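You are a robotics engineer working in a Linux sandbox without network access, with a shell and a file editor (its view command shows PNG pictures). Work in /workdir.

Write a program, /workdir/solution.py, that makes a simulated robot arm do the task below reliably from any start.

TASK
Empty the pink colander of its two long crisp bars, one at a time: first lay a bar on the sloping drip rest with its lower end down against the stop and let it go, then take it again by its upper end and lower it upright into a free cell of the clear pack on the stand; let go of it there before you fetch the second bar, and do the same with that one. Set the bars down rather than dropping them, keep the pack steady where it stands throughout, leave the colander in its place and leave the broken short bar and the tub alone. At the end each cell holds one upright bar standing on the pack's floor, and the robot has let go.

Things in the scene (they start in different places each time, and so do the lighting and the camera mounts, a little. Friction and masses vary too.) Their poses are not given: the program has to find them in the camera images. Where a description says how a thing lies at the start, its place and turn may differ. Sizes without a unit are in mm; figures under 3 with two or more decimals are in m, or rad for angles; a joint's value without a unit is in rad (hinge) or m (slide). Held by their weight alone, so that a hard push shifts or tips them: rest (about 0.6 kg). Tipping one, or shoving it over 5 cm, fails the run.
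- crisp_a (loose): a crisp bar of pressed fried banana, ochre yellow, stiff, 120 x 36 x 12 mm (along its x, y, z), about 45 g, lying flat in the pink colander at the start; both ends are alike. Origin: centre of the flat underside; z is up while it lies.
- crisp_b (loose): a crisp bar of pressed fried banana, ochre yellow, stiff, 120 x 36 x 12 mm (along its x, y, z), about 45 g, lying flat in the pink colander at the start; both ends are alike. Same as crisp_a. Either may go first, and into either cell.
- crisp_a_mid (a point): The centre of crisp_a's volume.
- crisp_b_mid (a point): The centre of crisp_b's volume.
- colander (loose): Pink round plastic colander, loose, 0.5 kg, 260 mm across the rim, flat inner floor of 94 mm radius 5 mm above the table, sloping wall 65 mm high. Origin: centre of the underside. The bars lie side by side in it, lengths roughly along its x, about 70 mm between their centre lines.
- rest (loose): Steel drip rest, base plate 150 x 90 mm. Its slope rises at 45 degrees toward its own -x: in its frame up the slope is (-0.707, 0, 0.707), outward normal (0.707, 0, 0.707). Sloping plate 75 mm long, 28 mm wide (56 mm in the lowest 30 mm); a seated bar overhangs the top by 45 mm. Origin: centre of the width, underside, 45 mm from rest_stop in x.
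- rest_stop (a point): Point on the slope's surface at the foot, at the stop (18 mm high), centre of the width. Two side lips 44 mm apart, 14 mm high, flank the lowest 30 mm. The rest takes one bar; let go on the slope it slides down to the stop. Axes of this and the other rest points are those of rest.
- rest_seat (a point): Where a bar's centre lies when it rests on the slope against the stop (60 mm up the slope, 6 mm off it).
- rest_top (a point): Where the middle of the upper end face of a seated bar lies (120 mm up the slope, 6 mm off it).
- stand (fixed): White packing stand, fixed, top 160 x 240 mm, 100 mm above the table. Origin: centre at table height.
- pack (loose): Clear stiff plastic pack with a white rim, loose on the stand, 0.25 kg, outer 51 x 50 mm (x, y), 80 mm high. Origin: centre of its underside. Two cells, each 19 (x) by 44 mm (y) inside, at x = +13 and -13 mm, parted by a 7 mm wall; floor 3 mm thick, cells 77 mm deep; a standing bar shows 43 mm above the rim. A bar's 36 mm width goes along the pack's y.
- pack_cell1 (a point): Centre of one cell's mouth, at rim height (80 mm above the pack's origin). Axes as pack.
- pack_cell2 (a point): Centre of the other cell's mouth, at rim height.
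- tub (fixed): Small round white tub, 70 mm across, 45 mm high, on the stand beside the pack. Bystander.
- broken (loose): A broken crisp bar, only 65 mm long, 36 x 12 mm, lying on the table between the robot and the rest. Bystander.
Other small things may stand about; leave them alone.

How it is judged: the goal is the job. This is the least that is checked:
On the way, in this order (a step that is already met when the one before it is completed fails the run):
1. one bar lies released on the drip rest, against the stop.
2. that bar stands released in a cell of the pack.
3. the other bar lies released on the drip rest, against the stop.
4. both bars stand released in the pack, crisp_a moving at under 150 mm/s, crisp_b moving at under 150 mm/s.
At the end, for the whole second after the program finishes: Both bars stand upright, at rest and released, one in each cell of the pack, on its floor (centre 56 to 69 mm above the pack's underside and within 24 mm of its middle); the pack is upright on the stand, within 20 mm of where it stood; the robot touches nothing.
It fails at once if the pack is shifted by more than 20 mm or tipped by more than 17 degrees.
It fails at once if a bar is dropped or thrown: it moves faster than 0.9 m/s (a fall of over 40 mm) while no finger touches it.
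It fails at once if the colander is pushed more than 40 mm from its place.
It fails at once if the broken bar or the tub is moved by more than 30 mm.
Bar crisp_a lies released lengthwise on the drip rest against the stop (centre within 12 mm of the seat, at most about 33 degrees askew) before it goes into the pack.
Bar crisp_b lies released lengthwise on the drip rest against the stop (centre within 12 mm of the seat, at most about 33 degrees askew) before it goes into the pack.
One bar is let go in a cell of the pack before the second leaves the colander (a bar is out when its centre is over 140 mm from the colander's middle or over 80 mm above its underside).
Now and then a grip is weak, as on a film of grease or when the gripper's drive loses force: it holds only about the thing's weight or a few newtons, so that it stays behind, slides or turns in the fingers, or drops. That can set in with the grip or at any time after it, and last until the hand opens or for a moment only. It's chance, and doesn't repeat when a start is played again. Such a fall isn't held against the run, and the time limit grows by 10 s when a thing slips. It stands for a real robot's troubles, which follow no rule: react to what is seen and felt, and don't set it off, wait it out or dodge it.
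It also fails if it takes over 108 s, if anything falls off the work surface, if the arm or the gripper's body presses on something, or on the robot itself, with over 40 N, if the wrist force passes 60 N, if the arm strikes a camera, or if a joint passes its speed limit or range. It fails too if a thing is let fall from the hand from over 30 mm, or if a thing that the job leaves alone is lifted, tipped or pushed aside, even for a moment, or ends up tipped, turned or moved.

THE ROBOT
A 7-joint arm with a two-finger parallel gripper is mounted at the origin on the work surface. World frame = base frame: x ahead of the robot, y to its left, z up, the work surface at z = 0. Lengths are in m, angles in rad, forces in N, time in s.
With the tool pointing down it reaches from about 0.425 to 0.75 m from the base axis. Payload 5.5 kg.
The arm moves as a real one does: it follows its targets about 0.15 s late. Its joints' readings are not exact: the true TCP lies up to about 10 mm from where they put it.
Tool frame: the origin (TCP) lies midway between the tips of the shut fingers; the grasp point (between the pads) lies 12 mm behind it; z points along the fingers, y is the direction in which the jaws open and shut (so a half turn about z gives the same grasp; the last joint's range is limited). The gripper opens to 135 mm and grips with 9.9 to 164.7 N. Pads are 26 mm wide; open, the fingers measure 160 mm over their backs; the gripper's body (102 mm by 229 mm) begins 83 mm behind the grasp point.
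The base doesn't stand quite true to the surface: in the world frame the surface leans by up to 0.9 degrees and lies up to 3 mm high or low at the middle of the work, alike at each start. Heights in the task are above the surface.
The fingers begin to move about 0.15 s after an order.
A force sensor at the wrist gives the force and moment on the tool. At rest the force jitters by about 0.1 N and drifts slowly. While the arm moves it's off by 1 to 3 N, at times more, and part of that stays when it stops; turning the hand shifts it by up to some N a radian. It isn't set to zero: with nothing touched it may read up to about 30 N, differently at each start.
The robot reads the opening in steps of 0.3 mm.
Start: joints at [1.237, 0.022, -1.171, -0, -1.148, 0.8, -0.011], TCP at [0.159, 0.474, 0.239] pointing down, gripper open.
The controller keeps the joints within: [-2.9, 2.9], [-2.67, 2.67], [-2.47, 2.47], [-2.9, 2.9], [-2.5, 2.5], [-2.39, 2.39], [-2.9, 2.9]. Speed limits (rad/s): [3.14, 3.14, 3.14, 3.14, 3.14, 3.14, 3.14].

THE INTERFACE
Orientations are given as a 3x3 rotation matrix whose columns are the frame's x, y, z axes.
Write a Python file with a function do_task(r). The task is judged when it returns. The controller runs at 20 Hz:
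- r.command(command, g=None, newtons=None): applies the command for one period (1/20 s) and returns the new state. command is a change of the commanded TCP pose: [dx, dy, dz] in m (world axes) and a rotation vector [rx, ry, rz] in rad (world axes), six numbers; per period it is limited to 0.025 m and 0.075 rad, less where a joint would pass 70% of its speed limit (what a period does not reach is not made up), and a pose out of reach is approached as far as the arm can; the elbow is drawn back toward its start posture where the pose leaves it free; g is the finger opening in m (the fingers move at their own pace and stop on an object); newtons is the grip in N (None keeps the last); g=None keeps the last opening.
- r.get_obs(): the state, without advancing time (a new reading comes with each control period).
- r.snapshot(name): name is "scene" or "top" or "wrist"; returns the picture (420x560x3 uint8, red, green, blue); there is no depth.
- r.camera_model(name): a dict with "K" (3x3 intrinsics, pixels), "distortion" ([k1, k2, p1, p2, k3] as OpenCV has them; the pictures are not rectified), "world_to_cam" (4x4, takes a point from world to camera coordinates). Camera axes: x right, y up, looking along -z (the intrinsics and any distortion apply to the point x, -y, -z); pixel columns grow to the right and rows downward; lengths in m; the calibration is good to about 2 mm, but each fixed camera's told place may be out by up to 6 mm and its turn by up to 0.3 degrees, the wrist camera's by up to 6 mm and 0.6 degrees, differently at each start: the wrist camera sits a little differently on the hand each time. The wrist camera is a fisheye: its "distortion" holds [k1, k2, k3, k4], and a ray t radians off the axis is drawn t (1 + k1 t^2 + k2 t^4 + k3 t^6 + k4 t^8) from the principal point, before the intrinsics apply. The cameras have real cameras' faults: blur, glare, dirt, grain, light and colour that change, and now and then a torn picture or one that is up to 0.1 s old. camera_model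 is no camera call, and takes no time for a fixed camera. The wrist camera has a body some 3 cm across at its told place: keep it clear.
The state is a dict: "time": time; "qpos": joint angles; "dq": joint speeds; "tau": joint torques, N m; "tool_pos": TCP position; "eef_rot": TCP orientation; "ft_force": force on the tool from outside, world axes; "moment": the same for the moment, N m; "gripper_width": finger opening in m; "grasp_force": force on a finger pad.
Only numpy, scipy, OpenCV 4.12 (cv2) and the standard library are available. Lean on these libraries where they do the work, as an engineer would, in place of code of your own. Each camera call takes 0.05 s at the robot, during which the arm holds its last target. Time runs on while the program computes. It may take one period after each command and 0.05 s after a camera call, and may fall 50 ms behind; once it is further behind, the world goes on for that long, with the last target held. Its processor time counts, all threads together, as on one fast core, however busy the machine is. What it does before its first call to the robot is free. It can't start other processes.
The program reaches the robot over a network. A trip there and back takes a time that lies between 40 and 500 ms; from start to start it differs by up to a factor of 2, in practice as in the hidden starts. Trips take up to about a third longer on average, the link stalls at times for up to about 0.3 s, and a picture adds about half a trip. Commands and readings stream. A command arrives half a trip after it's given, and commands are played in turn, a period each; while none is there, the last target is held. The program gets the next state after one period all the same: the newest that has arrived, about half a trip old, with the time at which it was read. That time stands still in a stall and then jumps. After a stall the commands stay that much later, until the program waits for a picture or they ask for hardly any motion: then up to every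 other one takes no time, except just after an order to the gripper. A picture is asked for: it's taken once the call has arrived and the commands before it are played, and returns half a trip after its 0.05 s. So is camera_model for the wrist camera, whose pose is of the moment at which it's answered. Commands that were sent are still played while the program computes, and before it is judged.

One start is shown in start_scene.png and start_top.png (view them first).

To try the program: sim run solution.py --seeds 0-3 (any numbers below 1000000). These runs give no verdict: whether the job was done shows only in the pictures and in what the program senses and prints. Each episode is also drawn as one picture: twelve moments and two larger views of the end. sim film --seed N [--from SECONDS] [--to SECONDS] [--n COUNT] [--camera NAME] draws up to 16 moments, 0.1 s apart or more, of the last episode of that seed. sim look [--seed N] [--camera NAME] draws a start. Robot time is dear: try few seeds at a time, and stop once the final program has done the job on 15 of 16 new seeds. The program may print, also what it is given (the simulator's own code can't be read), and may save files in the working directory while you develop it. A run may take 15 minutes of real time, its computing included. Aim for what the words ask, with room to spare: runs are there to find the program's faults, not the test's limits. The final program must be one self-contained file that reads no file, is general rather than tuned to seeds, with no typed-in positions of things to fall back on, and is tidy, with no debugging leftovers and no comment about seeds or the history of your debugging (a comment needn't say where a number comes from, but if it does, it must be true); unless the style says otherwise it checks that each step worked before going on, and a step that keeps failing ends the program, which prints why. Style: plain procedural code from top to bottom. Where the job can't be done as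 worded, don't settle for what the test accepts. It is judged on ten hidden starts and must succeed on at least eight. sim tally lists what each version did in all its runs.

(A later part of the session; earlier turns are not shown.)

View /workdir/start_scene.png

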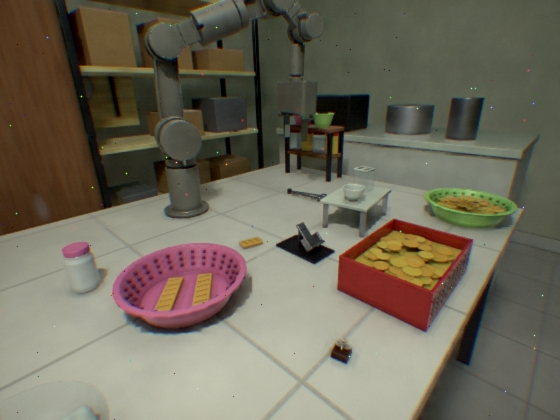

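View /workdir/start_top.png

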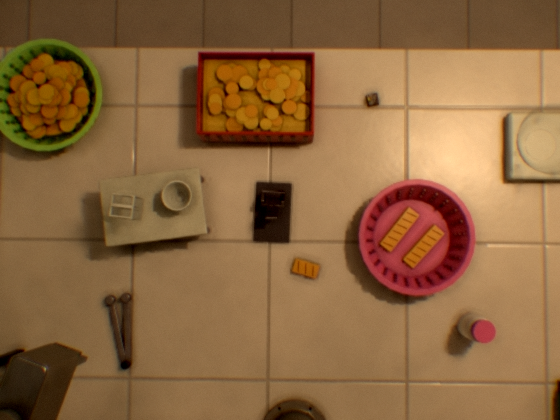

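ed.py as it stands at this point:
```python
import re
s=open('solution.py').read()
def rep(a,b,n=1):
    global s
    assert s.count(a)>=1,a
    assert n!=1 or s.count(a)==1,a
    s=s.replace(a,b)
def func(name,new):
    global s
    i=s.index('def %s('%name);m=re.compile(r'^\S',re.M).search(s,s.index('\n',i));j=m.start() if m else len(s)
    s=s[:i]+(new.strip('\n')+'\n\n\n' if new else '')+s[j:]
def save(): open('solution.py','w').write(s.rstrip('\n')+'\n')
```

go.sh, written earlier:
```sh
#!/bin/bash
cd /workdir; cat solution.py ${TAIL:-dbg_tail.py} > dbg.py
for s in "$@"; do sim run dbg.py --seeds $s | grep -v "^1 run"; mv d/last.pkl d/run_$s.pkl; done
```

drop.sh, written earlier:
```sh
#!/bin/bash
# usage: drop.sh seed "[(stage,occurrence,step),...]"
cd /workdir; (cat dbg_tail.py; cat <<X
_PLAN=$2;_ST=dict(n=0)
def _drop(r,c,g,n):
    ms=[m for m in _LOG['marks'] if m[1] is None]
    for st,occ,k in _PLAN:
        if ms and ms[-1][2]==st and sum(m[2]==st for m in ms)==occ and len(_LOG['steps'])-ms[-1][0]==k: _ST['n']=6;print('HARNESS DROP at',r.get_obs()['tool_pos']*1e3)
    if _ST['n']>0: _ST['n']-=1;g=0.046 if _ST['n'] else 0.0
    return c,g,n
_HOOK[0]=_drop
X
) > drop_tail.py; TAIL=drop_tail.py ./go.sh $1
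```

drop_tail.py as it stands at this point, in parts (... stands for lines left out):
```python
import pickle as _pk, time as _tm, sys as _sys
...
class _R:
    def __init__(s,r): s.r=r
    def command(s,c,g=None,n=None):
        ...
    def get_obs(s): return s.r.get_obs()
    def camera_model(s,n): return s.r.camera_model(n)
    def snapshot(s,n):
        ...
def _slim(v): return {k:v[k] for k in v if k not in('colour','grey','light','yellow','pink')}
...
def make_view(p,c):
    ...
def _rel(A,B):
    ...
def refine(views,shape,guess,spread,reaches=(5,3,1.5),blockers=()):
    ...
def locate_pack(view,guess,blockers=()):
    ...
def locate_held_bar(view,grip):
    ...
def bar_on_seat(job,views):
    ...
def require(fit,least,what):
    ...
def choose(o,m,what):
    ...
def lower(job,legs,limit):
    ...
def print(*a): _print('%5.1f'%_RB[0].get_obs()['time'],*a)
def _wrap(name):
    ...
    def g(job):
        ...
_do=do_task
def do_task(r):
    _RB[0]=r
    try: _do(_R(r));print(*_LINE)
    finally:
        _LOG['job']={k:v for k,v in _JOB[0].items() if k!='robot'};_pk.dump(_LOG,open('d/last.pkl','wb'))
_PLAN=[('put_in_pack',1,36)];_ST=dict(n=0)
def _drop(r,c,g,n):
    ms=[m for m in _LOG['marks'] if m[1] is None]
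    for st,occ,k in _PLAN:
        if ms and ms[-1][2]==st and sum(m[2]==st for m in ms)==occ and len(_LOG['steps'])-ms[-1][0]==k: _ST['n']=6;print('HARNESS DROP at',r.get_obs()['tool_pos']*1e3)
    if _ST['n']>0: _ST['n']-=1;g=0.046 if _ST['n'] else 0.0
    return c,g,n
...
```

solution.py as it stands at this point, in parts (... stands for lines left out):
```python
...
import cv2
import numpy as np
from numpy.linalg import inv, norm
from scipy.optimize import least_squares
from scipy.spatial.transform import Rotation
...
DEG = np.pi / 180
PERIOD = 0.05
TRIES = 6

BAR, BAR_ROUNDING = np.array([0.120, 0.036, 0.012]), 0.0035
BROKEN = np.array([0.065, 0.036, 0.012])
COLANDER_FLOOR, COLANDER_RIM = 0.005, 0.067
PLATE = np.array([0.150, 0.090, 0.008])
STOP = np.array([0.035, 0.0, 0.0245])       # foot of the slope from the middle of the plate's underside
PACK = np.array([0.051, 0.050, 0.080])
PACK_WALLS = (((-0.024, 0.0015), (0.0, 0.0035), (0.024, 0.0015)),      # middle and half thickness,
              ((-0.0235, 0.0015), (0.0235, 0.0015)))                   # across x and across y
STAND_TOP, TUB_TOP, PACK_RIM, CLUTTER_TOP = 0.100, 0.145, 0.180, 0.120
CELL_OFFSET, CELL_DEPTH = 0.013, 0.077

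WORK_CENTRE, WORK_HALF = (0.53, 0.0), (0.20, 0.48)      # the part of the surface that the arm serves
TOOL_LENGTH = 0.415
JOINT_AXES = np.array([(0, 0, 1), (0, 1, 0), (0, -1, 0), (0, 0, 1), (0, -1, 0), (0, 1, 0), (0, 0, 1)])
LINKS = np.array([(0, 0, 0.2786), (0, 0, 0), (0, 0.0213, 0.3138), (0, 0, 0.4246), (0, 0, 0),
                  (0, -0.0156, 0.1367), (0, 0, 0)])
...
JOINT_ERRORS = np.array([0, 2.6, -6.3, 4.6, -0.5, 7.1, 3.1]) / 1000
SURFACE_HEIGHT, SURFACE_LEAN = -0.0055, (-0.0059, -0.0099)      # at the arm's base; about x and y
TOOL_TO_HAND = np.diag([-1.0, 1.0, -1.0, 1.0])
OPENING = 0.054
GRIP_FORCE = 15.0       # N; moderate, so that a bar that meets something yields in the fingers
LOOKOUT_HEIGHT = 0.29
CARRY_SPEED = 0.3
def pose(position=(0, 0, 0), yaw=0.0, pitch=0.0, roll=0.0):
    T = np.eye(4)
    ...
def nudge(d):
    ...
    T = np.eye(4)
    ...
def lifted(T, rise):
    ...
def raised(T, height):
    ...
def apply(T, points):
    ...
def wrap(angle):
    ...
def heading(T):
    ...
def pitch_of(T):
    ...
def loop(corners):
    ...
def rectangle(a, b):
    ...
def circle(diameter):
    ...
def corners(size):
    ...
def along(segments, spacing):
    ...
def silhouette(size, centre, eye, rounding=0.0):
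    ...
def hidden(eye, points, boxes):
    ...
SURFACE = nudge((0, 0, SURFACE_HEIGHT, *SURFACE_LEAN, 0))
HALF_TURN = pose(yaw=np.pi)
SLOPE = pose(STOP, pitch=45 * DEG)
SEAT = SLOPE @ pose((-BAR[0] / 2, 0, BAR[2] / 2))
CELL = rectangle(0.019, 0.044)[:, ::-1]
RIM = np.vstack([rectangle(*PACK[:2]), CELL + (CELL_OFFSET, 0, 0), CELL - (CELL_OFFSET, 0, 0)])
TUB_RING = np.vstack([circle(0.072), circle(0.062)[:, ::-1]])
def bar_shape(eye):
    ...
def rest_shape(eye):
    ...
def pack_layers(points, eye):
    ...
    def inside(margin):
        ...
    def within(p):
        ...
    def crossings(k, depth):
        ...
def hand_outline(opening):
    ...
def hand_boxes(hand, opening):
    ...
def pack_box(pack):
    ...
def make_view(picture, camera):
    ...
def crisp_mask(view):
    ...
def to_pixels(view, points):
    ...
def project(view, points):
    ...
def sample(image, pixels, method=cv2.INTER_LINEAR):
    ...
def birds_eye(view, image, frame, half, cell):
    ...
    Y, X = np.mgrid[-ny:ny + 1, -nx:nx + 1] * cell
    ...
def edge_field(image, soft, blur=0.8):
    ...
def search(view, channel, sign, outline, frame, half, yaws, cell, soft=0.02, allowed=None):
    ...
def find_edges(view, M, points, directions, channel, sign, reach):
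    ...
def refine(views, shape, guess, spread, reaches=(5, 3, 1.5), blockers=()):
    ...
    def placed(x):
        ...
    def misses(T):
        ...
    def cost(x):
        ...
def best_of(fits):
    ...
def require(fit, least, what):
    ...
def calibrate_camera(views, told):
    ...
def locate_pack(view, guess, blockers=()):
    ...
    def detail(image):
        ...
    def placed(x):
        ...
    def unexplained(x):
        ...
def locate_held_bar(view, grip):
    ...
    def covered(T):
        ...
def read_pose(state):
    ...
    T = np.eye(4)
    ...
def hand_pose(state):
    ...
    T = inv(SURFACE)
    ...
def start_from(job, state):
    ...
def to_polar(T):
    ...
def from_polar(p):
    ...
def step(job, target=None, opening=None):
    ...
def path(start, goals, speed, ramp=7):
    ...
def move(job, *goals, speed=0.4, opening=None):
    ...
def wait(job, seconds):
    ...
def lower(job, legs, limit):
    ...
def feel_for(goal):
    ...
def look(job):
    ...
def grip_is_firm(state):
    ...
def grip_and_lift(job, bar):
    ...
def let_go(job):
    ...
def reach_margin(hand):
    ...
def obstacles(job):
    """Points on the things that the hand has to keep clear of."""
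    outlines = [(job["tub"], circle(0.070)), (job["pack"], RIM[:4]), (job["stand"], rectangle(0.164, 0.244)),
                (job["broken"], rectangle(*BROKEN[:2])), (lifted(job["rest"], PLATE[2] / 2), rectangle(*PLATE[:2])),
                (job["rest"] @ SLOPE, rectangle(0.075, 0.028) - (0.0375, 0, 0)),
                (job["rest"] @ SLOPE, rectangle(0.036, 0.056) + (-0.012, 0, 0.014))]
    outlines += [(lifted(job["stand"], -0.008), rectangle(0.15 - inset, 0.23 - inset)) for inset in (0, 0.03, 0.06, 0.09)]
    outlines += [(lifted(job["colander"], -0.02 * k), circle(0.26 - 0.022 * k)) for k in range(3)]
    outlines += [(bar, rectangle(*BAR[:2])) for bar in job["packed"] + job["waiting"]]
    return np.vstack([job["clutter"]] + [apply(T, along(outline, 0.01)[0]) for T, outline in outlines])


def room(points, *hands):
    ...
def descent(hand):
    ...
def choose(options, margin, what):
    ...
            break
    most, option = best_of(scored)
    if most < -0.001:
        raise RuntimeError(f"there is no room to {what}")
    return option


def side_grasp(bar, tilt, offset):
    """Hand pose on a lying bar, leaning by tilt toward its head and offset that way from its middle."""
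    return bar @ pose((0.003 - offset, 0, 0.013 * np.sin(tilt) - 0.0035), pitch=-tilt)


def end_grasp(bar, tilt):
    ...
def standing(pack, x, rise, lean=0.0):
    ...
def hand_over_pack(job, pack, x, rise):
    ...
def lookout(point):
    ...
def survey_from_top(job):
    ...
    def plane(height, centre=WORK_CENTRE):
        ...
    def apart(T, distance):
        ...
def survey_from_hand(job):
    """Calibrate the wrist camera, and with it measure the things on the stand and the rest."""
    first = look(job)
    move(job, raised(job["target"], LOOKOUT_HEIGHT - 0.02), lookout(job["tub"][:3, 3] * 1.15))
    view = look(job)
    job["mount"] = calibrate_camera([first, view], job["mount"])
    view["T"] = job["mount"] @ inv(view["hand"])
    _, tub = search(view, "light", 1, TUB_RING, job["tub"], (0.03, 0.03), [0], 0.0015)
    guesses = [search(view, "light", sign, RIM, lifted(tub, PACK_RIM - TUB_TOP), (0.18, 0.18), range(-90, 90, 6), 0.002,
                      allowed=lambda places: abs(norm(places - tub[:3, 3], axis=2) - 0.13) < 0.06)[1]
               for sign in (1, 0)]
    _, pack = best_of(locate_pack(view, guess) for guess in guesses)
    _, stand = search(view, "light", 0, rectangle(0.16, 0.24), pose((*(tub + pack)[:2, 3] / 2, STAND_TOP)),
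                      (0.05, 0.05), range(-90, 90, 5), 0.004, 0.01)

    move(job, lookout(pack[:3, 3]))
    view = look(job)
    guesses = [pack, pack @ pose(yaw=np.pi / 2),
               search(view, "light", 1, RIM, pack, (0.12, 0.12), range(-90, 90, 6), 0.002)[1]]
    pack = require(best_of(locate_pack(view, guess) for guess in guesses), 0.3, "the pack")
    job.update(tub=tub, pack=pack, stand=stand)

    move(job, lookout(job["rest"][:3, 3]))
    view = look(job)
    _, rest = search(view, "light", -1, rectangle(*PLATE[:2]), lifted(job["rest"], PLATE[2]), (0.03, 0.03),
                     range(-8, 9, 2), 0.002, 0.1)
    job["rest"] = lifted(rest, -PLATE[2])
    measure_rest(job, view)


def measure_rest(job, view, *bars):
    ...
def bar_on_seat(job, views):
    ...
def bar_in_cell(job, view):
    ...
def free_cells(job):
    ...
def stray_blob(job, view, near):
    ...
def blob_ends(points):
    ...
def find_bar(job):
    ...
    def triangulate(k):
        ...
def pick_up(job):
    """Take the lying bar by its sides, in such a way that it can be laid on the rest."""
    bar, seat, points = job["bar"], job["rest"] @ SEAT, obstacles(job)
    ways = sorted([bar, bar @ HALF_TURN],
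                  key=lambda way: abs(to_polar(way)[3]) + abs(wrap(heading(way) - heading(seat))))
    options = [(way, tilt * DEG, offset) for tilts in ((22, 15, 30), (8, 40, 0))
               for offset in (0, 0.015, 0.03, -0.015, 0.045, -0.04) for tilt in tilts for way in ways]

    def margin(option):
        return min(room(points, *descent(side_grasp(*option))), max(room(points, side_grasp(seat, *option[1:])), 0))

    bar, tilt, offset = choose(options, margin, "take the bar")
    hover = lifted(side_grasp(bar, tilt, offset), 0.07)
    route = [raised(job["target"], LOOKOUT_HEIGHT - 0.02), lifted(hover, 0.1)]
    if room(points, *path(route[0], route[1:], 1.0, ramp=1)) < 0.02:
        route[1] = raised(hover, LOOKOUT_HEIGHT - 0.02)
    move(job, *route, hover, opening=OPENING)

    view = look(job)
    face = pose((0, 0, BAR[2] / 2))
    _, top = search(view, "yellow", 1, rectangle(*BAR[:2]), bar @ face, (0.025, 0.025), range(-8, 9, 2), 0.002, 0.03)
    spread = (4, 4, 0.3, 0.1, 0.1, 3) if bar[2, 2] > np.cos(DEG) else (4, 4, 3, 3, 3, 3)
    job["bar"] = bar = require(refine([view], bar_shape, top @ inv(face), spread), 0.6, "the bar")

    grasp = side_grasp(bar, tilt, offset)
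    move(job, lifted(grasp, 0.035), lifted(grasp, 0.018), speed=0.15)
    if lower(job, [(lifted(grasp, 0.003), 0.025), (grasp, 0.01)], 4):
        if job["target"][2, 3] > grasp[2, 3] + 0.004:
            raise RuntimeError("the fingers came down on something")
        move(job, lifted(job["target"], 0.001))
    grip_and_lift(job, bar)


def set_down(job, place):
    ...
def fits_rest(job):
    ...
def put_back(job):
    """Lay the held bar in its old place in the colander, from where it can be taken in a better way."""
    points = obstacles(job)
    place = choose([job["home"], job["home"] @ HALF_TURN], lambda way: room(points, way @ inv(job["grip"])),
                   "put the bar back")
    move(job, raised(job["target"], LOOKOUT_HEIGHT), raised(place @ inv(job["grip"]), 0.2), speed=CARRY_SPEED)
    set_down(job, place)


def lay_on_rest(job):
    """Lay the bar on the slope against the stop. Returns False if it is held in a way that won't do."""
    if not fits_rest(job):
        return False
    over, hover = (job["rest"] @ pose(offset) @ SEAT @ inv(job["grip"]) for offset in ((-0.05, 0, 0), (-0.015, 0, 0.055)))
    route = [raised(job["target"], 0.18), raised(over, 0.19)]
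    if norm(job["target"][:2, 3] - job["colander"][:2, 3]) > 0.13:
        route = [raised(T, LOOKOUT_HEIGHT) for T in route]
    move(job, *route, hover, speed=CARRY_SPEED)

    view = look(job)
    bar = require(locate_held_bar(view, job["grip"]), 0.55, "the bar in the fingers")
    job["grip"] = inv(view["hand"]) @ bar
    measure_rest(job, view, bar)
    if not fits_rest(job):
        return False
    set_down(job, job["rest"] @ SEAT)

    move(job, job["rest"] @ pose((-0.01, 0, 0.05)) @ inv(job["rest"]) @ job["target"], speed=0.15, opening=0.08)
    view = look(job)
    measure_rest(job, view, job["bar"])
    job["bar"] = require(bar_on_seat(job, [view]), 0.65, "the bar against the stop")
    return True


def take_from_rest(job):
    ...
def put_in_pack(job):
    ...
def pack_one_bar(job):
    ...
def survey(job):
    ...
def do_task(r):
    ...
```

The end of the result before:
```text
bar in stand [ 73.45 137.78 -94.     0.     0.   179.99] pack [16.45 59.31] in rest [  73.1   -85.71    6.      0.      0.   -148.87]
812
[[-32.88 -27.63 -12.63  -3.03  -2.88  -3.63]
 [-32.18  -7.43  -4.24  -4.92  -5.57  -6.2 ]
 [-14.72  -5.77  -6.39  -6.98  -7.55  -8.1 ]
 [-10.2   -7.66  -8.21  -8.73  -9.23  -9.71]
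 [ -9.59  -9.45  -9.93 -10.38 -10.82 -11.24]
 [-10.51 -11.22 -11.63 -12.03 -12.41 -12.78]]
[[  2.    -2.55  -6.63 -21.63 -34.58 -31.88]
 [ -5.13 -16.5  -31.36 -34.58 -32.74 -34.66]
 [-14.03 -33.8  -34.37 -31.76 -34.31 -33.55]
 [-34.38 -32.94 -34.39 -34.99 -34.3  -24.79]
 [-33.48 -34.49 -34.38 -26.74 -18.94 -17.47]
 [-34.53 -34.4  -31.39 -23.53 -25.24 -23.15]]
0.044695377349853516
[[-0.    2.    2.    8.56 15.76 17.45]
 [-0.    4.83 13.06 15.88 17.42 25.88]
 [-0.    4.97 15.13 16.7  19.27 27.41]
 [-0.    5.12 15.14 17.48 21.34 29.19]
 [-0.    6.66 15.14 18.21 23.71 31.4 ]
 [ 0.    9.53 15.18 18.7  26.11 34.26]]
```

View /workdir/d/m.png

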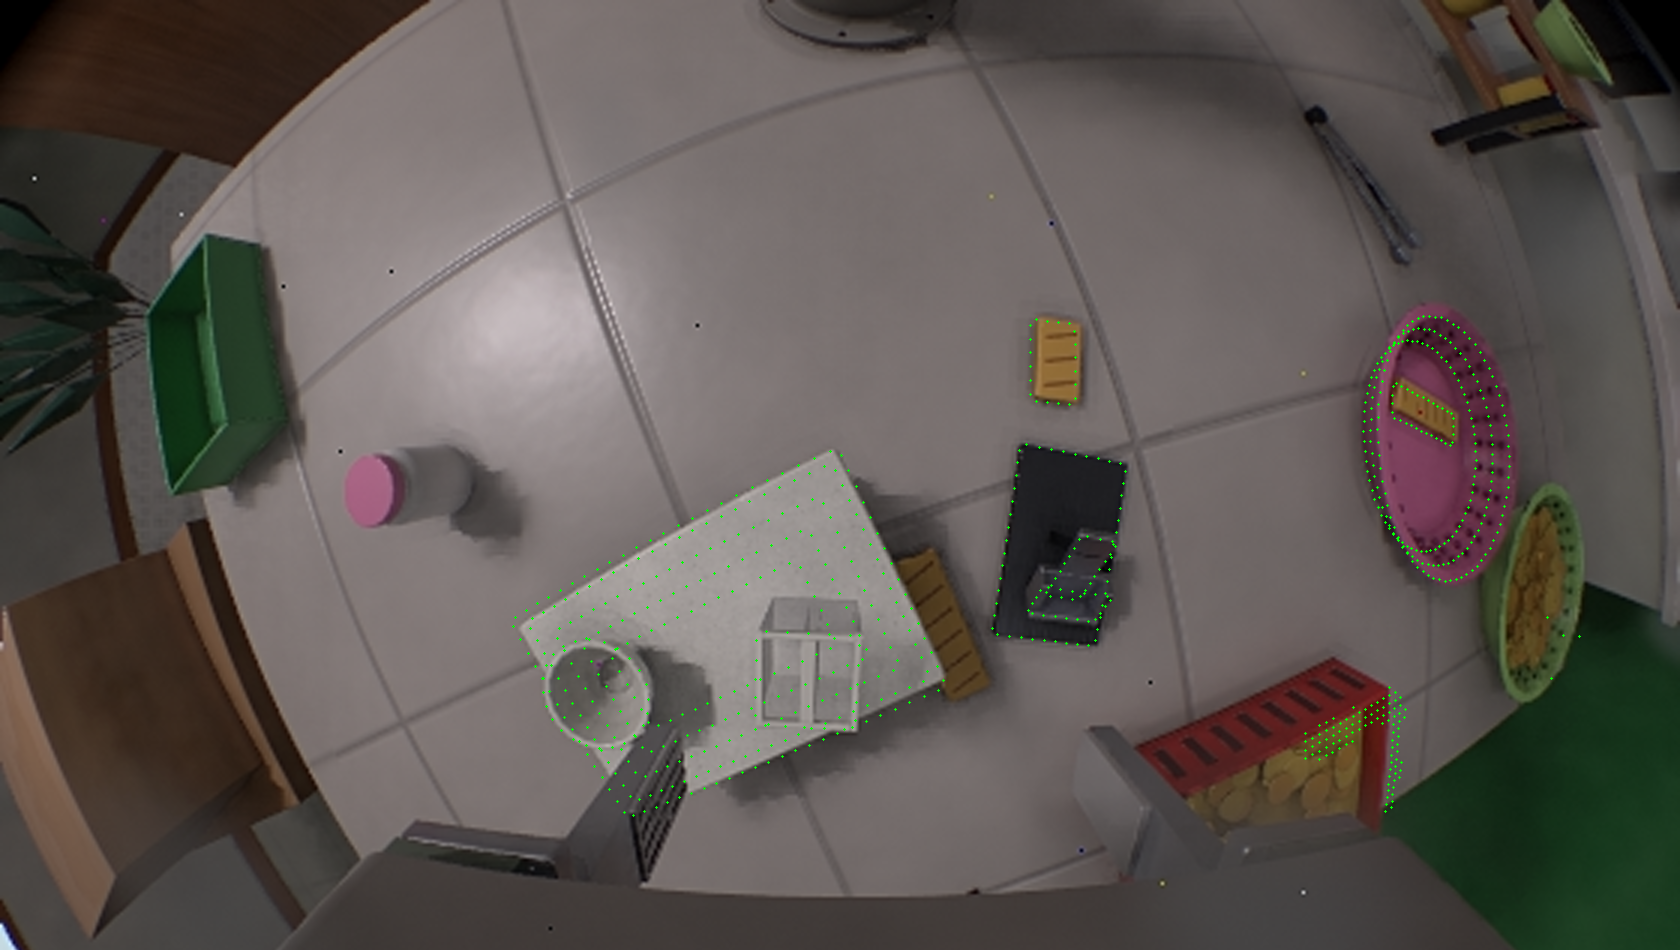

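```bash
cd /workdir; python3 - <<'E'
from ed import *
func('fits_rest','')
rep('''def side_grasp(''','''def room_on_rest(job, points, grip):
    """Margin for laying a bar on the rest with this grip, which must keep the fingers above the lips."""
    return min(room(points, job["rest"] @ SEAT @ inv(grip)), 0.015 - inv(grip)[0, 3])


def side_grasp(''')
rep("0.013 * np.sin(tilt)","0.013 * abs(np.sin(tilt))")
rep("((22, 15, 30), (8, 40, 0))","((22, 15, 30), (8, 40, 0, -15))")
rep("(0, 0.015, 0.03, -0.015, 0.045, -0.04)","(0, 0.015, 0.03, 0.045, -0.02, -0.04)")
rep('''        return min(room(points, *descent(side_grasp(*option))), max(room(points, side_grasp(seat, *option[1:])), 0))
''','''        grasp = side_grasp(*option)
        later = room_on_rest(job, points, inv(grasp) @ option[0])
        now = room(points, grasp, lifted(grasp, 0.03), lifted(grasp, 0.06))
        return min(now, later) if later > 0 else min(now, now / 100)
''')
func('descent','')
rep('''    if not fits_rest(job):
        return False
    over''','''    points = obstacles(job)
    if room_on_rest(job, points, job["grip"]) < -0.001:
        return False
    over''')
rep("    if not fits_rest(job):","    if room_on_rest(job, points, job[\"grip\"]) < -0.004:")
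rep('''    _, stand = search(view, "light", 0, rectangle(0.16, 0.24), pose((*(tub + pack)[:2, 3] / 2, STAND_TOP)),
                      (0.05, 0.05), range(-90, 90, 5), 0.004, 0.01)
''','''    stand = pose((*(tub + pack)[:2, 3] / 2, STAND_TOP))
    for half, yaws, cell in ((0.05, range(-90, 90, 5), 0.004), (0.01, range(-3, 4), 0.002)):
        _, stand = search(view, "light", 0, rectangle(*STAND), stand, (half, half), yaws, cell, 0.01)
''')
rep('rectangle(0.164, 0.244)','rectangle(*STAND + 0.004)')
rep('rectangle(0.15 - inset, 0.23 - inset)) for inset in (0, 0.03, 0.06, 0.09)]','rectangle(*STAND - inset)) for inset in (0.01, 0.04, 0.07, 0.1)]')
rep("PACK = np.array","STAND = np.array([0.160, 0.240])\nPACK = np.array")
save()
E
./drop.sh 8 "[('put_in_pack',1,36)]"; ./drop.sh 10 "[('lay_on_rest',1,42),('put_in_pack',2,62)]"
```

```text
seed 8: ran (61.03 s, 2.9 s of it while the program computed)
  peaks (forces smoothed over 0.04 s; joint_speed as a share of its limit): {'wrist_N': 21.27, 'joint_speed': 0.54}
  printed:
      0.6 survey_from_top colander 0.92 rest 0.93 tub 0.59 two bars 0.95 two bars 0.94
      9.6 survey_from_hand fingers 0.88 pack 0.49 rest 1.00 rest [533.  -27.9] -26 pack [ 513.1 -220.8]
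     16.0 pick_up [room 11 tilt 22 off 0] bar 1.00
     23.8 lay_on_rest d[ 0.5 -0.   0.6  0.1 -0.2 -0. ] held 0.99 rest 0.93 <touch +0.7> rest 1.00 seat[ 0.1  0.7  0.1 -0.1] rest[534.2 -27.9] bar agai 1.00
     28.3 take_from_rest [room 28 tilt 38]
     30.1 HARNESS DROP at [513.5 -43.1 357.5]
     30.8 put_in_pack pack [ 513.1 -220.8]
     30.8 bar 1, held by its end: the bar slipped out of the fingers
     36.3 find_bar seat[ 0. -0.  0.  0.] rest[534.2 -27.9] how bar  0.99
     36.3 pick_up
     36.3 bar 1, lying: there is no room to take the bar
     39.8 find_bar seat[-0. -0. -0. -0.] rest[534.2 -27.9] how bar  0.00
     39.8 bar 1, lost: cannot make out how the bar lies (score 0.00)
     43.6 find_bar seat[-0.  0. -0. -0.] rest[534.2 -27.9] how bar  1.00
     47.3 pick_up [room 4 tilt 30 off 45] bar 0.79 <touch +4.1>
     47.3 bar 1, lying: the fingers came down on something
     51.8 find_bar seat[ 0. -0.  0. -0.] rest[534.2 -27.9] how bar  0.91
     55.2 pick_up [room 1 tilt 15 off 45] bar 1.00 <touch +4.6>
     55.2 bar 1, lying: the fingers came down on something
     59.6 find_bar seat[-0.  0. -0. -0.] rest[534.2 -27.9] how bar  0.59
     59.6 pick_up
     59.6 bar 1, lying: there is no room to take the bar
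     59.6 gave up after 6 tries, for the reasons above
     59.6
seed 8 drawn, picture: /workdir/pics/film_21_8.png
seed 10: ran (127.03 s, 2.54 s of it while the program computed)
  peaks (forces smoothed over 0.04 s; joint_speed as a share of its limit): {'wrist_N': 21.28, 'joint_speed': 0.69}
  printed:
      0.6 survey_from_top colander 0.91 rest 0.93 tub 0.55 two bars 0.94 two bars 0.93
      9.3 survey_from_hand fingers 0.97 pack 0.65 rest 0.99 rest [515.2 -42.5] 9 pack [ 550.  -280.1]
     15.2 pick_up [room 10 tilt 22 off 0] bar 1.00
     15.2 bar 1, lying: the bar slipped out of the fingers
     20.7 find_bar seat[-0.   0.1 -0.   0.1] rest[515.2 -42.5] how bar  1.00
     26.8 pick_up [room 10 tilt 15 off 15] bar 1.00
     28.9 HARNESS DROP at [464.1 -23.2 192.8]
     29.8 lay_on_rest d[ 0. -0.  0.  0.  0.  0.] held 0.15
     29.8 bar 1, held by its middle: cannot make out the bar in the fingers (score 0.15)
     29.9 lay_on_rest
     29.9 bar 1, held by its middle: the bar slipped out of the fingers
     35.0 find_bar seat[-0.  -0.2 -0.   0.1] rest[515.2 -42.5] how bar  1.00
     40.6 pick_up [room 11 tilt 22 off 0] bar 1.00
     48.3 lay_on_rest d[ 0.5  0.3  0.2  0.1 -0.1 -0. ] held 1.00 rest 0.94 <touch +1.4> rest 1.00 seat[ 0.4 -1.  -0.1  0. ] rest[514.7 -42.5] bar agai 1.00
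     52.7 take_from_rest [room 21 tilt 34]
     63.3 put_in_pack d[ 0.3  0.3  1.   0.2 -0.  -0.1] held 1.00 pack 0.62 <touch +1.8> pack [ 548.9 -281.1]
     70.7 pick_up bar stan 1.00 [room 12 tilt 22 off 0] bar 1.00
     78.2 lay_on_rest d[ 0.8  0.4  0.5 -0.1 -0.1 -0.1] held 1.00 rest 1.00 <touch +0.6> rest 1.00 seat[ 0.6 -1.7 -0.   0.1] rest[515.  -42.9] bar agai 1.00
     82.6 take_from_rest [room 20 tilt 34]
     86.5 HARNESS DROP at [ 561.  -312.9  352.8]
     87.2 put_in_pack d[ 0.3  0.2  1.2  0.3  0.1 -0.2] held 1.00 pack 0.41 pack [ 549.4 -280.7]
     87.2 bar 2, held by its end: the bar slipped out of the fingers
     92.0 find_bar seat[-0.  -0.1 -0.  -0.1] rest[515.  -42.9] how bar  0.83
     99.1 pick_up [room 15 tilt 30 off 15] bar 1.00
    108.6 lay_on_rest d[-0.6  0.5 -1.6 -0.  -1.  -0.7] held 0.92 rest 0.94 <touch -5.2> rest 0.98 seat[ 0.6 -3.1 -0.   0.2] rest[514.9 -43.1] bar agai 1.00
    112.8 take_from_rest [room 18 tilt 34]
    124.9 put_in_pack d[ 0.3  0.4  1.1  0.2 -0.2  0. ] held 1.00 pack 0.33 <touch -1.2> pack [ 549.3 -280.4]
    125.5 both bars stand in the pack
    125.5 bar stan 0.96
seed 10 drawn, picture: /workdir/pics/film_22_10.png
```

```bash
cd /workdir && cat -n solution.py | sed -n 1,480p
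```

```bash
cd /workdir && cat -n solution.py | sed -n 481,1000p
```

```bash
cd /workdir && cat dbg_tail.py go.sh; sim tally
```

```text
     1	"""Move two crisp bars from the colander, by way of the drip rest, upright into the pack.
     2	
     3	The top camera gives rough places. Every fine move is aimed with the wrist camera, which is first
     4	calibrated on the fingers, and a bar is only let go once the wrist feels it bear.
     5	
     6	Poses are 4x4 matrices in the frame of the work surface (z = 0 on it); lengths are in m and angles
     7	in rad unless said otherwise.
     8	Hand frame: origin at the TCP, z up the fingers, y across the jaws, x away from the wrist camera.
     9	Bar frame: origin at its centre, x along it toward its foot (the end that goes down), y across it.
    10	"""
    11	import cv2
    12	import numpy as np
    13	from numpy.linalg import inv, norm
    14	from scipy.optimize import least_squares
    15	from scipy.spatial.transform import Rotation
    16	
    17	cv2.setNumThreads(1)
    18	DEG = np.pi / 180
    19	PERIOD = 0.05
    20	TRIES = 6
    21	
    22	BAR, BAR_ROUNDING = np.array([0.120, 0.036, 0.012]), 0.0035
    23	BROKEN = np.array([0.065, 0.036, 0.012])
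    24	COLANDER_FLOOR, COLANDER_RIM = 0.005, 0.067
    25	PLATE = np.array([0.150, 0.090, 0.008])
    26	STOP = np.array([0.035, 0.0, 0.0245])       # foot of the slope from the middle of the plate's underside
    27	STAND = np.array([0.160, 0.240])
    28	PACK = np.array([0.051, 0.050, 0.080])
    29	PACK_WALLS = (((-0.024, 0.0015), (0.0, 0.0035), (0.024, 0.0015)),      # middle and half thickness,
    30	              ((-0.0235, 0.0015), (0.0235, 0.0015)))                   # across x and across y
    31	STAND_TOP, TUB_TOP, PACK_RIM, CLUTTER_TOP = 0.100, 0.145, 0.180, 0.120
    32	CELL_OFFSET, CELL_DEPTH = 0.013, 0.077
    33	
    34	WORK_CENTRE, WORK_HALF = (0.53, 0.0), (0.20, 0.48)      # the part of the surface that the arm serves
    35	TOOL_LENGTH = 0.415
    36	JOINT_AXES = np.array([(0, 0, 1), (0, 1, 0), (0, -1, 0), (0, 0, 1), (0, -1, 0), (0, 1, 0), (0, 0, 1)])
    37	LINKS = np.array([(0, 0, 0.2786), (0, 0, 0), (0, 0.0213, 0.3138), (0, 0, 0.4246), (0, 0, 0),
    38	                  (0, -0.0156, 0.1367), (0, 0, 0)])
    39	# Calibration of arm and surface, fitted to wrist pictures of the lines between the surface's tiles.
    40	JOINT_ERRORS = np.array([0, 2.6, -6.3, 4.6, -0.5, 7.1, 3.1]) / 1000
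    41	SURFACE_HEIGHT, SURFACE_LEAN = -0.0055, (-0.0059, -0.0099)      # at the arm's base; about x and y
    42	TOOL_TO_HAND = np.diag([-1.0, 1.0, -1.0, 1.0])
    43	OPENING = 0.054
    44	GRIP_FORCE = 15.0       # N; moderate, so that a bar that meets something yields in the fingers
    45	LOOKOUT_HEIGHT = 0.29
    46	CARRY_SPEED = 0.3
    47	
    48	
    49	# ---------------------------------------------------------------- geometry
    50	
    51	def pose(position=(0, 0, 0), yaw=0.0, pitch=0.0, roll=0.0):
    52	    T = np.eye(4)
    53	    T[:3, :3] = Rotation.from_euler("ZYX", [yaw, pitch, roll]).as_matrix()
    54	    T[:3, 3] = position
    55	    return T
    56	
    57	
    58	def nudge(d):
    59	    """Pose of a shift d[:3] and a rotation vector d[3:]."""
    60	    T = np.eye(4)
    61	    T[:3, :3] = cv2.Rodrigues(np.array(d[3:], float))[0]
    62	    T[:3, 3] = d[:3]
    63	    return T
    64	
    65	
    66	def lifted(T, rise):
    67	    return pose((0, 0, rise)) @ T
    68	
    69	
    70	def raised(T, height):
    71	    return lifted(T, max(height - T[2, 3], 0))
    72	
    73	
    74	def apply(T, points):
    75	    return np.asarray(points) @ T[:3, :3].T + T[:3, 3]
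    76	
    77	
    78	def wrap(angle):
    79	    return (angle + np.pi) % (2 * np.pi) - np.pi
    80	
    81	
    82	def heading(T):
    83	    """Yaw taken from the y axis, which stays level however the hand or a bar is pitched."""
    84	    return np.arctan2(-T[0, 1], T[1, 1])
    85	
    86	
    87	def pitch_of(T):
    88	    return np.arctan2(-T[2, 0], T[2, 2])
    89	
    90	
    91	def loop(corners):
    92	    return np.stack([corners, np.roll(corners, -1, 0)], 1)
    93	
    94	
    95	def rectangle(a, b):
    96	    return loop(np.array([[-a, -b, 0], [a, -b, 0], [a, b, 0], [-a, b, 0]]) / 2)
    97	
    98	
    99	def circle(diameter):
   100	    t = np.linspace(0, 2 * np.pi, 24, endpoint=False)
   101	    return loop(np.c_[np.cos(t), np.sin(t), 0 * t] * diameter / 2)
   102	
   103	
   104	def corners(size):
   105	    return (np.mgrid[:2, :2, :2].reshape(3, -1).T - 0.5) * size
   106	
   107	
   108	def along(segments, spacing):
   109	    """Evenly spread points on line segments, and the direction at each."""
   110	    points, directions = [], []
   111	    for a, b in np.asarray(segments, float):
   112	        n = max(round(norm(b - a) / spacing), 1)
   113	        points.append(a + np.outer((np.arange(n) + 0.5) / n, b - a))
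   114	        directions.append(np.tile((b - a) / norm(b - a), (n, 1)))
   115	    return np.vstack(points), np.vstack(directions)
   116	
   117	
   118	def silhouette(size, centre, eye, rounding=0.0):
   119	    """Edges of a (rounded) box that outline it as seen from eye, running anticlockwise."""
   120	    half, eye, segments = size / 2 - rounding, eye - centre, []
   121	    for k in range(3):
   122	        a, b = (k + 1) % 3, (k + 2) % 3
   123	        for sa, sb in ((1, 1), (1, -1), (-1, 1), (-1, -1)):
   124	            if (sa * eye[a] > half[a]) != (sb * eye[b] > half[b]):
   125	                middle, run = np.zeros(3), np.eye(3)[k] * half[k]
   126	                middle[[a, b]] = sa * half[a], sb * half[b]
   127	                run = run * np.sign(np.cross(middle, run) @ (eye - middle))
   128	                outward = np.cross(run, eye - middle)
   129	                middle += rounding * outward / norm(outward)
   130	                segments.append((middle - run, middle + run))
   131	    return np.array(segments) + centre
   132	
   133	
   134	def hidden(eye, points, boxes):
   135	    """Which points lie behind one of the boxes, each given as (pose, size)."""
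   136	    result = np.zeros(len(points), bool)
   137	    for T, size in boxes:
   138	        start, half = apply(inv(T), eye), np.asarray(size) / 2
   139	        ray = apply(inv(T), points) - start + 1e-12
   140	        t1, t2 = (-half - start) / ray, (half - start) / ray
   141	        enter, leave = np.minimum(t1, t2).max(1), np.maximum(t1, t2).min(1)
   142	        result |= (enter < leave) & (enter < 1) & (leave > 0)
   143	    return result
   144	
   145	
   146	SURFACE = nudge((0, 0, SURFACE_HEIGHT, *SURFACE_LEAN, 0))
   147	HALF_TURN = pose(yaw=np.pi)
   148	SLOPE = pose(STOP, pitch=45 * DEG)
   149	SEAT = SLOPE @ pose((-BAR[0] / 2, 0, BAR[2] / 2))
   150	CELL = rectangle(0.019, 0.044)[:, ::-1]
   151	RIM = np.vstack([rectangle(*PACK[:2]), CELL + (CELL_OFFSET, 0, 0), CELL - (CELL_OFFSET, 0, 0)])
   152	TUB_RING = np.vstack([circle(0.072), circle(0.062)[:, ::-1]])
   153	
   154	
   155	# ---------------------------------------------------------------- what the things look like
   156	# A shape is a list of parts (points, directions, channel, sign). The sign is +1 where the inside
   157	# of the outline is higher in that channel, -1 where it is lower and 0 where it may be either.
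   158	
   159	def bar_shape(eye):
   160	    """The head, the long sides and the foot."""
   161	    edges = silhouette(BAR, np.zeros(3), eye, BAR_ROUNDING)
   162	    end = np.rint(edges[:, :, 0].mean(1) / (BAR[0] / 2))
   163	    return [(*along(edges[end == k], 0.006 if k == 0 else 0.003), "yellow", 1) for k in np.unique(end)]
   164	
   165	
   166	def rest_shape(eye):
   167	    return [(*along(silhouette(PLATE, np.array([0, 0, PLATE[2] / 2]), eye), 0.005), "grey", -1)]
   168	
   169	
   170	def pack_layers(points, eye):
   171	    """How much of the rim's top, its sides, the clear walls and the floor lies on each line of sight.
   172	
   173	    The points are in the rim's plane; the pack's frame has its origin in the middle of the rim.
   174	    """
   175	    ray = (points - eye) / eye[2]
   176	
   177	    def inside(margin):
   178	        return np.clip(margin / 0.002 + 0.5, 0, 1)
   179	
   180	    def within(p):
   181	        return inside(PACK[0] / 2 - abs(p[..., 0])) * inside(PACK[1] / 2 - abs(p[..., 1]))
   182	
   183	    def crossings(k, depth):
   184	        total = 0
   185	        for middle, half in PACK_WALLS[k]:
   186	            gap = points[..., k] - middle - np.sign(eye[k] - middle) * half
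   187	            across = points[..., 1 - k] + np.clip(-gap / (ray[..., k] + 1e-9), 0, depth) * ray[..., 1 - k]
   188	            total = total + abs(inside(gap) - inside(gap + depth * ray[..., k])) * inside(0.025 - abs(across))
   189	        return total
   190	
   191	    top = within(points) - inside(0.0095 - abs(abs(points[..., 0]) - CELL_OFFSET)) * inside(0.022 - abs(points[..., 1]))
   192	    sides = [crossings(k, 0.004) for k in (0, 1)]
   193	    clear = np.clip(1 - top - sum(sides), 0, 1)
   194	    walls = [clear * crossings(k, PACK[2]) for k in (0, 1)]
   195	    return np.dstack([top, *sides, *walls, clear * within(points + PACK[2] * ray)])
   196	
   197	
   198	def hand_outline(opening):
   199	    """Edges of the wide open fingers and of the gripper's body, in the hand frame."""
   200	    g = opening / 2 * 1000
   201	    finger = np.array([[(-11.6, g + 2.5, -1.1), (-11.6, g + 9, -1.1)],
   202	                       [(-12.6, g + 12.1, 5), (-12.6, g + 14.3, 63)],
   203	                       [(-9, g + 0.6, 0.6), (9, g + 0.6, 0.6)],
   204	                       [(12.6, g + 0.4, 5), (12.6, g + 0.4, 49)]]) / 1000
   205	    body = np.array([[(-36.2, 0, 116.4), (-36.2, 100, 116.4)],
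   206	                     [(-32, 107.8, 120), (-32, 107.8, 170)]]) / 1000
   207	    parts = [along(part * (1, side, 1), spacing)
   208	             for side in (1, -1) for part, spacing in ((finger, 0.0025), (body, 0.006))]
   209	    return tuple(np.vstack(column) for column in zip(*parts))
   210	
   211	
   212	def hand_boxes(hand, opening):
   213	    """Boxes round the parts of the gripper that block the wrist camera's view."""
   214	    boxes = [((0, 0, 0.149), (0.074, 0.220, 0.068))]
   215	    for side in (1, -1):
   216	        boxes.append(((0, side * (opening / 2 + 0.0085), 0.049), (0.028, 0.016, 0.100)))
   217	        boxes.append(((0, side * (opening / 2 + 0.025), 0.104), (0.060, 0.048, 0.020)))
   218	    return [(hand @ pose(centre), size) for centre, size in boxes]
   219	
   220	
   221	def pack_box(pack):
   222	    return pack @ pose((0, 0, -PACK[2] / 2)), PACK
   223	
   224	
   225	# ---------------------------------------------------------------- vision
   226	
   227	def make_view(picture, camera):
   228	    """The picture's channels, balanced so that the grey surroundings come out at 1."""
   229	    colour = picture.astype(np.float32)
   230	    pixels = colour[20:280:4, 60:500:4].reshape(-1, 3) + 1
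   231	    tint = np.log(pixels / pixels[:, 1:2])
   232	    greyest = tint[np.argsort(abs(tint[:, 0] + tint[:, 2]))[:len(tint) // 2]]
   233	    colour /= np.exp(np.median(greyest, 0)) * np.median(pixels[:, 1])
   234	    red, green, blue = cv2.split(colour)
   235	    grey = (red + 2 * green + blue) / 4
   236	    return dict(K=camera["K"], distortion=camera["distortion"], T=camera["world_to_cam"], blockers=[],
   237	                colour=colour, grey=grey, light=np.log(grey + 0.3), yellow=(green - blue) / 2,
   238	                pink=(np.minimum(red, 1.3 * blue) - green) / (red + green + 0.3))
   239	
   240	
   241	def crisp_mask(view):
   242	    red, green, blue = cv2.split(cv2.blur(view["colour"], (3, 3)))
   243	    return ((green - blue > 0.16 * (green + blue + 0.3)) & (red > green) & (red < 2 * green)).astype(np.uint8)
   244	
   245	
   246	def to_pixels(view, points):
   247	    """Pixels of points given in the camera's frame."""
   248	    x, y, z = points[..., 0], -points[..., 1], -points[..., 2]
   249	    radius, k = np.hypot(x, y) + 1e-12, view["distortion"]
   250	    if len(k) == 4:
   251	        t, series = np.arctan2(radius, z), [*k[::-1], 1]
   252	    else:
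   253	        t, series = radius / z, [k[4], k[1], k[0], 1]
   254	    scale = t * np.polyval(series, t * t) / radius
   255	    return np.stack([x * scale, y * scale], -1) * np.diag(view["K"])[:2] + view["K"][:2, 2]
   256	
   257	
   258	def project(view, points):
   259	    return to_pixels(view, apply(view["T"], points))
   260	
   261	
   262	def sample(image, pixels, method=cv2.INTER_LINEAR):
   263	    return cv2.remap(image, pixels.astype(np.float32), None, method, borderMode=cv2.BORDER_REPLICATE)
   264	
   265	
   266	def birds_eye(view, image, frame, half, cell):
   267	    """The image laid on a grid in frame's xy plane, and the grid's points."""
   268	    nx, ny = (int(h / cell) for h in half)
   269	    Y, X = np.mgrid[-ny:ny + 1, -nx:nx + 1] * cell
   270	    grid = apply(frame, np.dstack([X, Y, 0 * X]))
   271	    return sample(image, project(view, grid)), grid
   272	
   273	
   274	def edge_field(image, soft, blur=0.8):
   275	    """Gradient as complex numbers whose length saturates at 1 for slopes well over soft."""
   276	    image = cv2.GaussianBlur(image, (0, 0), blur)
   277	    gradient = (cv2.Sobel(image, -1, 1, 0) + 1j * cv2.Sobel(image, -1, 0, 1)) / 8
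   278	    return gradient / np.hypot(abs(gradient), soft)
   279	
   280	
   281	def search(view, channel, sign, outline, frame, half, yaws, cell, soft=0.02, allowed=None):
   282	    """Best (score, pose) of a flat outline in frame's xy plane, trying the yaws (degrees)."""
   283	    points, directions = along(outline, cell / 2)
   284	    pad = int(norm(points, axis=1).max() / cell) + 2
   285	    patch, grid = birds_eye(view, view[channel], frame, np.add(half, pad * cell), cell)
   286	    field = edge_field(patch, soft)
   287	    field = sign * field if sign else field ** 2
   288	    field = np.dstack([field.real, field.imag]).astype(np.float32)
   289	    places = grid[pad:-pad, pad:-pad]
   290	    mask = None if allowed is None else allowed(places).astype(np.uint8)
   291	    results = []
   292	    for yaw in np.multiply(yaws, DEG):
   293	        spots = points @ (1, 1j, 0) * np.exp(1j * yaw) / cell + pad * (1 + 1j)
   294	        inward = (directions @ (1j, -1, 0) * np.exp(1j * yaw)) ** (1 if sign else 2) / len(points)
   295	        template = np.zeros((2 * pad + 1, 2 * pad + 1, 2), np.float32)
   296	        np.add.at(template, (np.rint(spots.imag).astype(int), np.rint(spots.real).astype(int)),
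   297	                  np.c_[inward.real, inward.imag])
   298	        _, score, _, (i, j) = cv2.minMaxLoc(cv2.matchTemplate(field, template, cv2.TM_CCORR), mask)
   299	        results.append((score, yaw, j, i))
   300	    score, yaw, j, i = max(results)
   301	    return score, pose(places[j, i] - frame[:3, 3]) @ frame @ pose(yaw=yaw)
   302	
   303	
   304	def find_edges(view, M, points, directions, channel, sign, reach):
   305	    """Sub-pixel edge within reach pixels of each model point: (place, normal, weight)."""
   306	    at = to_pixels(view, apply(M, points))
   307	    tangent = to_pixels(view, apply(M, points + 1e-4 * directions)) - at
   308	    tangent /= norm(tangent, axis=1, keepdims=True) + 1e-12
   309	    normal = tangent[:, ::-1] * (1, -1)
   310	    steps = np.arange(-reach - 1, reach + 1.01, 0.5)
   311	    line = at[:, None] + steps[:, None] * normal[:, None]
   312	    profile = sum(sample(view[channel], line + k * tangent[:, None], cv2.INTER_CUBIC) for k in (-1, 0, 1)) / 3
   313	    slope = profile[:, 2:] - profile[:, :-2]
   314	    slope = sign * slope if sign else norm(np.atleast_3d(slope), axis=2)
   315	    before, middle, after, steps = slope[:, :-2], slope[:, 1:-1], slope[:, 2:], steps[2:-2]
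   316	    peaks = np.where((middle >= before) & (middle > after), np.maximum(middle, 0), 0)
   317	    best = np.arange(len(at)), (peaks * np.exp(-0.5 * (steps / reach) ** 2)).argmax(1)
   318	    bend = np.minimum(before[best] - 2 * middle[best] + after[best], -1e-9)
   319	    offset = steps[best[1]] + np.clip(0.25 * (before[best] - after[best]) / bend, -0.5, 0.5)
   320	    return at + offset[:, None] * normal, normal, peaks[best] / (peaks[best] + 0.03)
   321	
   322	
   323	def refine(views, shape, guess, spread, reaches=(5, 3, 1.5), blockers=()):
   324	    """Fit a shape to the pictures' edges near guess; spread is in mm and degrees, in its own axes.
   325	
   326	    Returns (match, pose); the match is the share of points on an edge, averaged over the parts.
   327	    """
   328	    def placed(x):
   329	        return guess @ nudge(x * spread * ([1e-3] * 3 + [DEG] * 3))
   330	
   331	    def misses(T):
   332	        return [((to_pixels(view, apply(view["T"] @ T, points)) - place) * normal).sum(1)
   333	                for view, points, place, normal, _ in found]
   334	
   335	    def cost(x):
   336	        e = np.concatenate(misses(placed(x))) / (0.25 * reach)
   337	        return np.r_[0.5 * np.concatenate(weights) * np.sign(e) * np.sqrt(np.log1p(e * e)), x]
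   338	
   339	    x = np.zeros(6)
   340	    for reach in reaches:
   341	        T, found = placed(x), []
   342	        for view in views:
   343	            eye = inv(view["T"])[:3, 3]
   344	            for points, directions, channel, sign in shape(apply(inv(T), eye)):
   345	                seen = ~hidden(eye, apply(T, points), [*view["blockers"], *blockers])
   346	                if seen.sum() >= 4:
   347	                    found.append((view, points[seen], *find_edges(
   348	                        view, view["T"] @ T, points[seen], directions[seen], channel, sign, reach)))
   349	        if not found:
   350	            return 0.0, guess
   351	        weights = [entry[-1] for entry in found]
   352	        x = least_squares(cost, x, method="lm", ftol=1e-3, x_scale=1.0).x
   353	    shares = [np.mean((abs(miss) < 0.8) & (weight > 0.3)) for miss, weight in zip(misses(placed(x)), weights)]
   354	    return np.mean(shares), placed(x)
   355	
   356	
   357	def best_of(fits):
   358	    return max(fits, key=lambda fit: fit[0])
   359	
   360	
   361	def require(fit, least, what):
   362	    """The pose from a (score, pose) pair, if the score is good enough."""
   363	    if fit[0] < least:
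   364	        raise RuntimeError(f"cannot make out {what} (score {fit[0]:.2f})")
   365	    return fit[1]
   366	
   367	
   368	def calibrate_camera(views, told):
   369	    """True hand-to-camera pose, from where the open gripper shows in the wrist pictures."""
   370	    points, directions = hand_outline(views[0]["opening"])
   371	    points, directions = apply(told, points), directions @ told[:3, :3].T
   372	    shifts = np.mgrid[-5:6, -5:6, -5:6].reshape(3, -1).T * 0.0015
   373	    tangent = (to_pixels(views[0], points + 1e-4 * directions) - to_pixels(views[0], points)) @ (1, 1j)
   374	    field = sum(edge_field(view["grey"], 0.03, 1.2) ** 2 for view in views)
   375	    field = sample(np.dstack([field.real, field.imag]), to_pixels(views[0], points + shifts[:, None])) @ (1, 1j)
   376	    shift = shifts[(field * np.conj(tangent / abs(tangent)) ** 2).real.sum(1).argmin()]
   377	    fit = refine([dict(view, T=np.eye(4), blockers=[]) for view in views],
   378	                 lambda eye: [(points, directions, "colour", 0)], pose(shift), (4, 4, 4, 0.3, 0.3, 0.3))
   379	    return require(fit, 0.4, "the fingers") @ told
   380	
   381	
   382	def locate_pack(view, guess, blockers=()):
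   383	    """(share of the picture's detail explained, pose) of the pack within some mm of guess.
   384	
   385	    The brightness of each layer is left free, since it changes with the light.
   386	    """
   387	    def detail(image):
   388	        return cv2.GaussianBlur(image, (0, 0), 0.7) - cv2.GaussianBlur(image, (0, 0), 2.5)
   389	
   390	    def placed(x):
   391	        return guess @ nudge((x[0] / 1000, x[1] / 1000, 0, 0, 0, x[2] * DEG))
   392	
   393	    def unexplained(x):
   394	        to_pack = inv(placed(x))
   395	        layers = detail(pack_layers(apply(to_pack, grid), apply(to_pack, eye)))[seen]
   396	        shades = np.linalg.solve(layers.T @ layers + 0.01 * np.eye(6), layers.T @ image)
   397	        return (image - layers @ shades).ravel() / (norm(image) + 1e-9)
   398	
   399	    eye = inv(view["T"])[:3, 3]
   400	    local = apply(inv(guess), eye)
   401	    skew = local[:2] * PACK[2] / 2 / (local[2] + PACK[2])
   402	    patch, grid = birds_eye(view, view["colour"], guess @ pose((*skew, 0)), 0.034 + abs(skew), 0.00125)
   403	    blocked = hidden(eye, (1.3 * grid - 0.3 * eye).reshape(-1, 3), [*view["blockers"], *blockers])
   404	    seen = cv2.dilate(blocked.reshape(grid.shape[:2]).astype(np.uint8), np.ones((5, 5))) == 0
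   405	    if seen.mean() < 0.25:
   406	        return 0.0, guess
   407	    image = np.tanh(detail(np.log(patch + 0.1)) / 0.04)[seen].astype(float)
   408	    starts = [np.array((x, y, 0.0)) for x in np.arange(-6, 7, 2) for y in np.arange(-6, 7, 2)]
   409	    start = min(starts, key=lambda x: norm(unexplained(x)) ** 2 + 0.005 * norm(x))
   410	    x = least_squares(unexplained, start, method="lm", ftol=1e-3, x_scale=1.0).x
   411	    return 1 - norm(unexplained(x)) ** 2, placed(x)
   412	
   413	
   414	def locate_held_bar(view, grip):
   415	    """The bar in the fingers: where it is expected, or else slid and turned between them."""
   416	    hand = view["hand"]
   417	    match, bar = refine([view], bar_shape, hand @ grip, (1, 1.5, 2, 1, 2, 2.5))
   418	    if match > 0.8:
   419	        return match, bar
   420	    gain = crisp_mask(view).astype(np.float32) * 2 - 1
   421	
   422	    def covered(T):
   423	        hull = cv2.convexHull(np.rint(project(view, apply(T, corners(BAR - 0.002)))).astype(np.int32))
   424	        x, y, w, h = cv2.boundingRect(hull.clip(0, (gain.shape[1] - 1, gain.shape[0] - 1)).astype(np.int32))
   425	        return (cv2.fillConvexPoly(np.zeros((h, w), np.float32), hull - (x, y), 1) * gain[y:y + h, x:x + w]).sum()
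   426	
   427	    guesses = sorted((hand @ nudge((0, 0, 0, 0, turn * DEG, 0)) @ grip @ nudge((x, 0, z, 0, 0, 0))
   428	                      for turn in range(-40, 75, 5) for x in np.arange(-4, 5) * 0.008
   429	                      for z in np.arange(-2, 3) * 0.005), key=covered)[-4:]
   430	    return best_of([(match + 0.15, bar)] + [refine([view], bar_shape, guess, (8, 1.5, 5, 1, 8, 2.5), (7, 4, 2.5, 1.5))
   431	                                           for guess in guesses])
   432	
   433	
   434	# ---------------------------------------------------------------- motion
   435	
   436	def read_pose(state):
   437	    """The hand's pose as the controller has it."""
   438	    T = np.eye(4)
   439	    T[:3, :3], T[:3, 3] = state["eef_rot"], state["tool_pos"]
   440	    return T @ TOOL_TO_HAND
   441	
   442	
   443	def hand_pose(state):
   444	    """The hand's pose over the surface, by the calibrated arm."""
   445	    T = inv(SURFACE)
   446	    for link, axis, angle in zip(LINKS, JOINT_AXES, state["qpos"] + JOINT_ERRORS):
   447	        T = T @ nudge((*link, *axis * angle))
   448	    return T @ nudge((0, 0, TOOL_LENGTH, 0, 0, 0)) @ TOOL_TO_HAND
   449	
   450	
   451	def start_from(job, state):
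   452	    """Count further commands from the pose in which the arm rests."""
   453	    job["target"], job["sent"] = hand_pose(state), read_pose(state)
   454	
   455	
   456	def to_polar(T):
   457	    """Azimuth, radius, height, yaw from the azimuth, pitch and roll."""
   458	    azimuth = np.arctan2(T[1, 3], T[0, 3])
   459	    yaw, pitch, roll = Rotation.from_matrix(T[:3, :3]).as_euler("ZYX")
   460	    return np.array([azimuth, norm(T[:2, 3]), T[2, 3], wrap(yaw - azimuth), pitch, roll])
   461	
   462	
   463	def from_polar(p):
   464	    return pose((p[1] * np.cos(p[0]), p[1] * np.sin(p[0]), p[2]), p[0] + p[3], p[4], p[5])
   465	
   466	
   467	def step(job, target=None, opening=None):
   468	    """One control period toward target. Raises if a held bar has left the fingers."""
   469	    change = np.zeros(6)
   470	    if target is not None:
   471	        state = job["robot"].get_obs()
   472	        send = read_pose(state) @ inv(hand_pose(state)) @ target
   473	        change[:3] = send[:3, 3] - job["sent"][:3, 3]
   474	        change[3:] = Rotation.from_matrix(send[:3, :3] @ job["sent"][:3, :3].T).as_rotvec()
   475	        job["target"], job["sent"] = target, send
   476	    state = job["robot"].command(change, opening, GRIP_FORCE)
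   477	    if job["grip"] is not None and state["gripper_width"] < BAR[1] - 0.006:
   478	        job["bar"], job["grip"] = hand_pose(state) @ job["grip"], None
   479	        raise RuntimeError("the bar slipped out of the fingers")
   480	    return state
```

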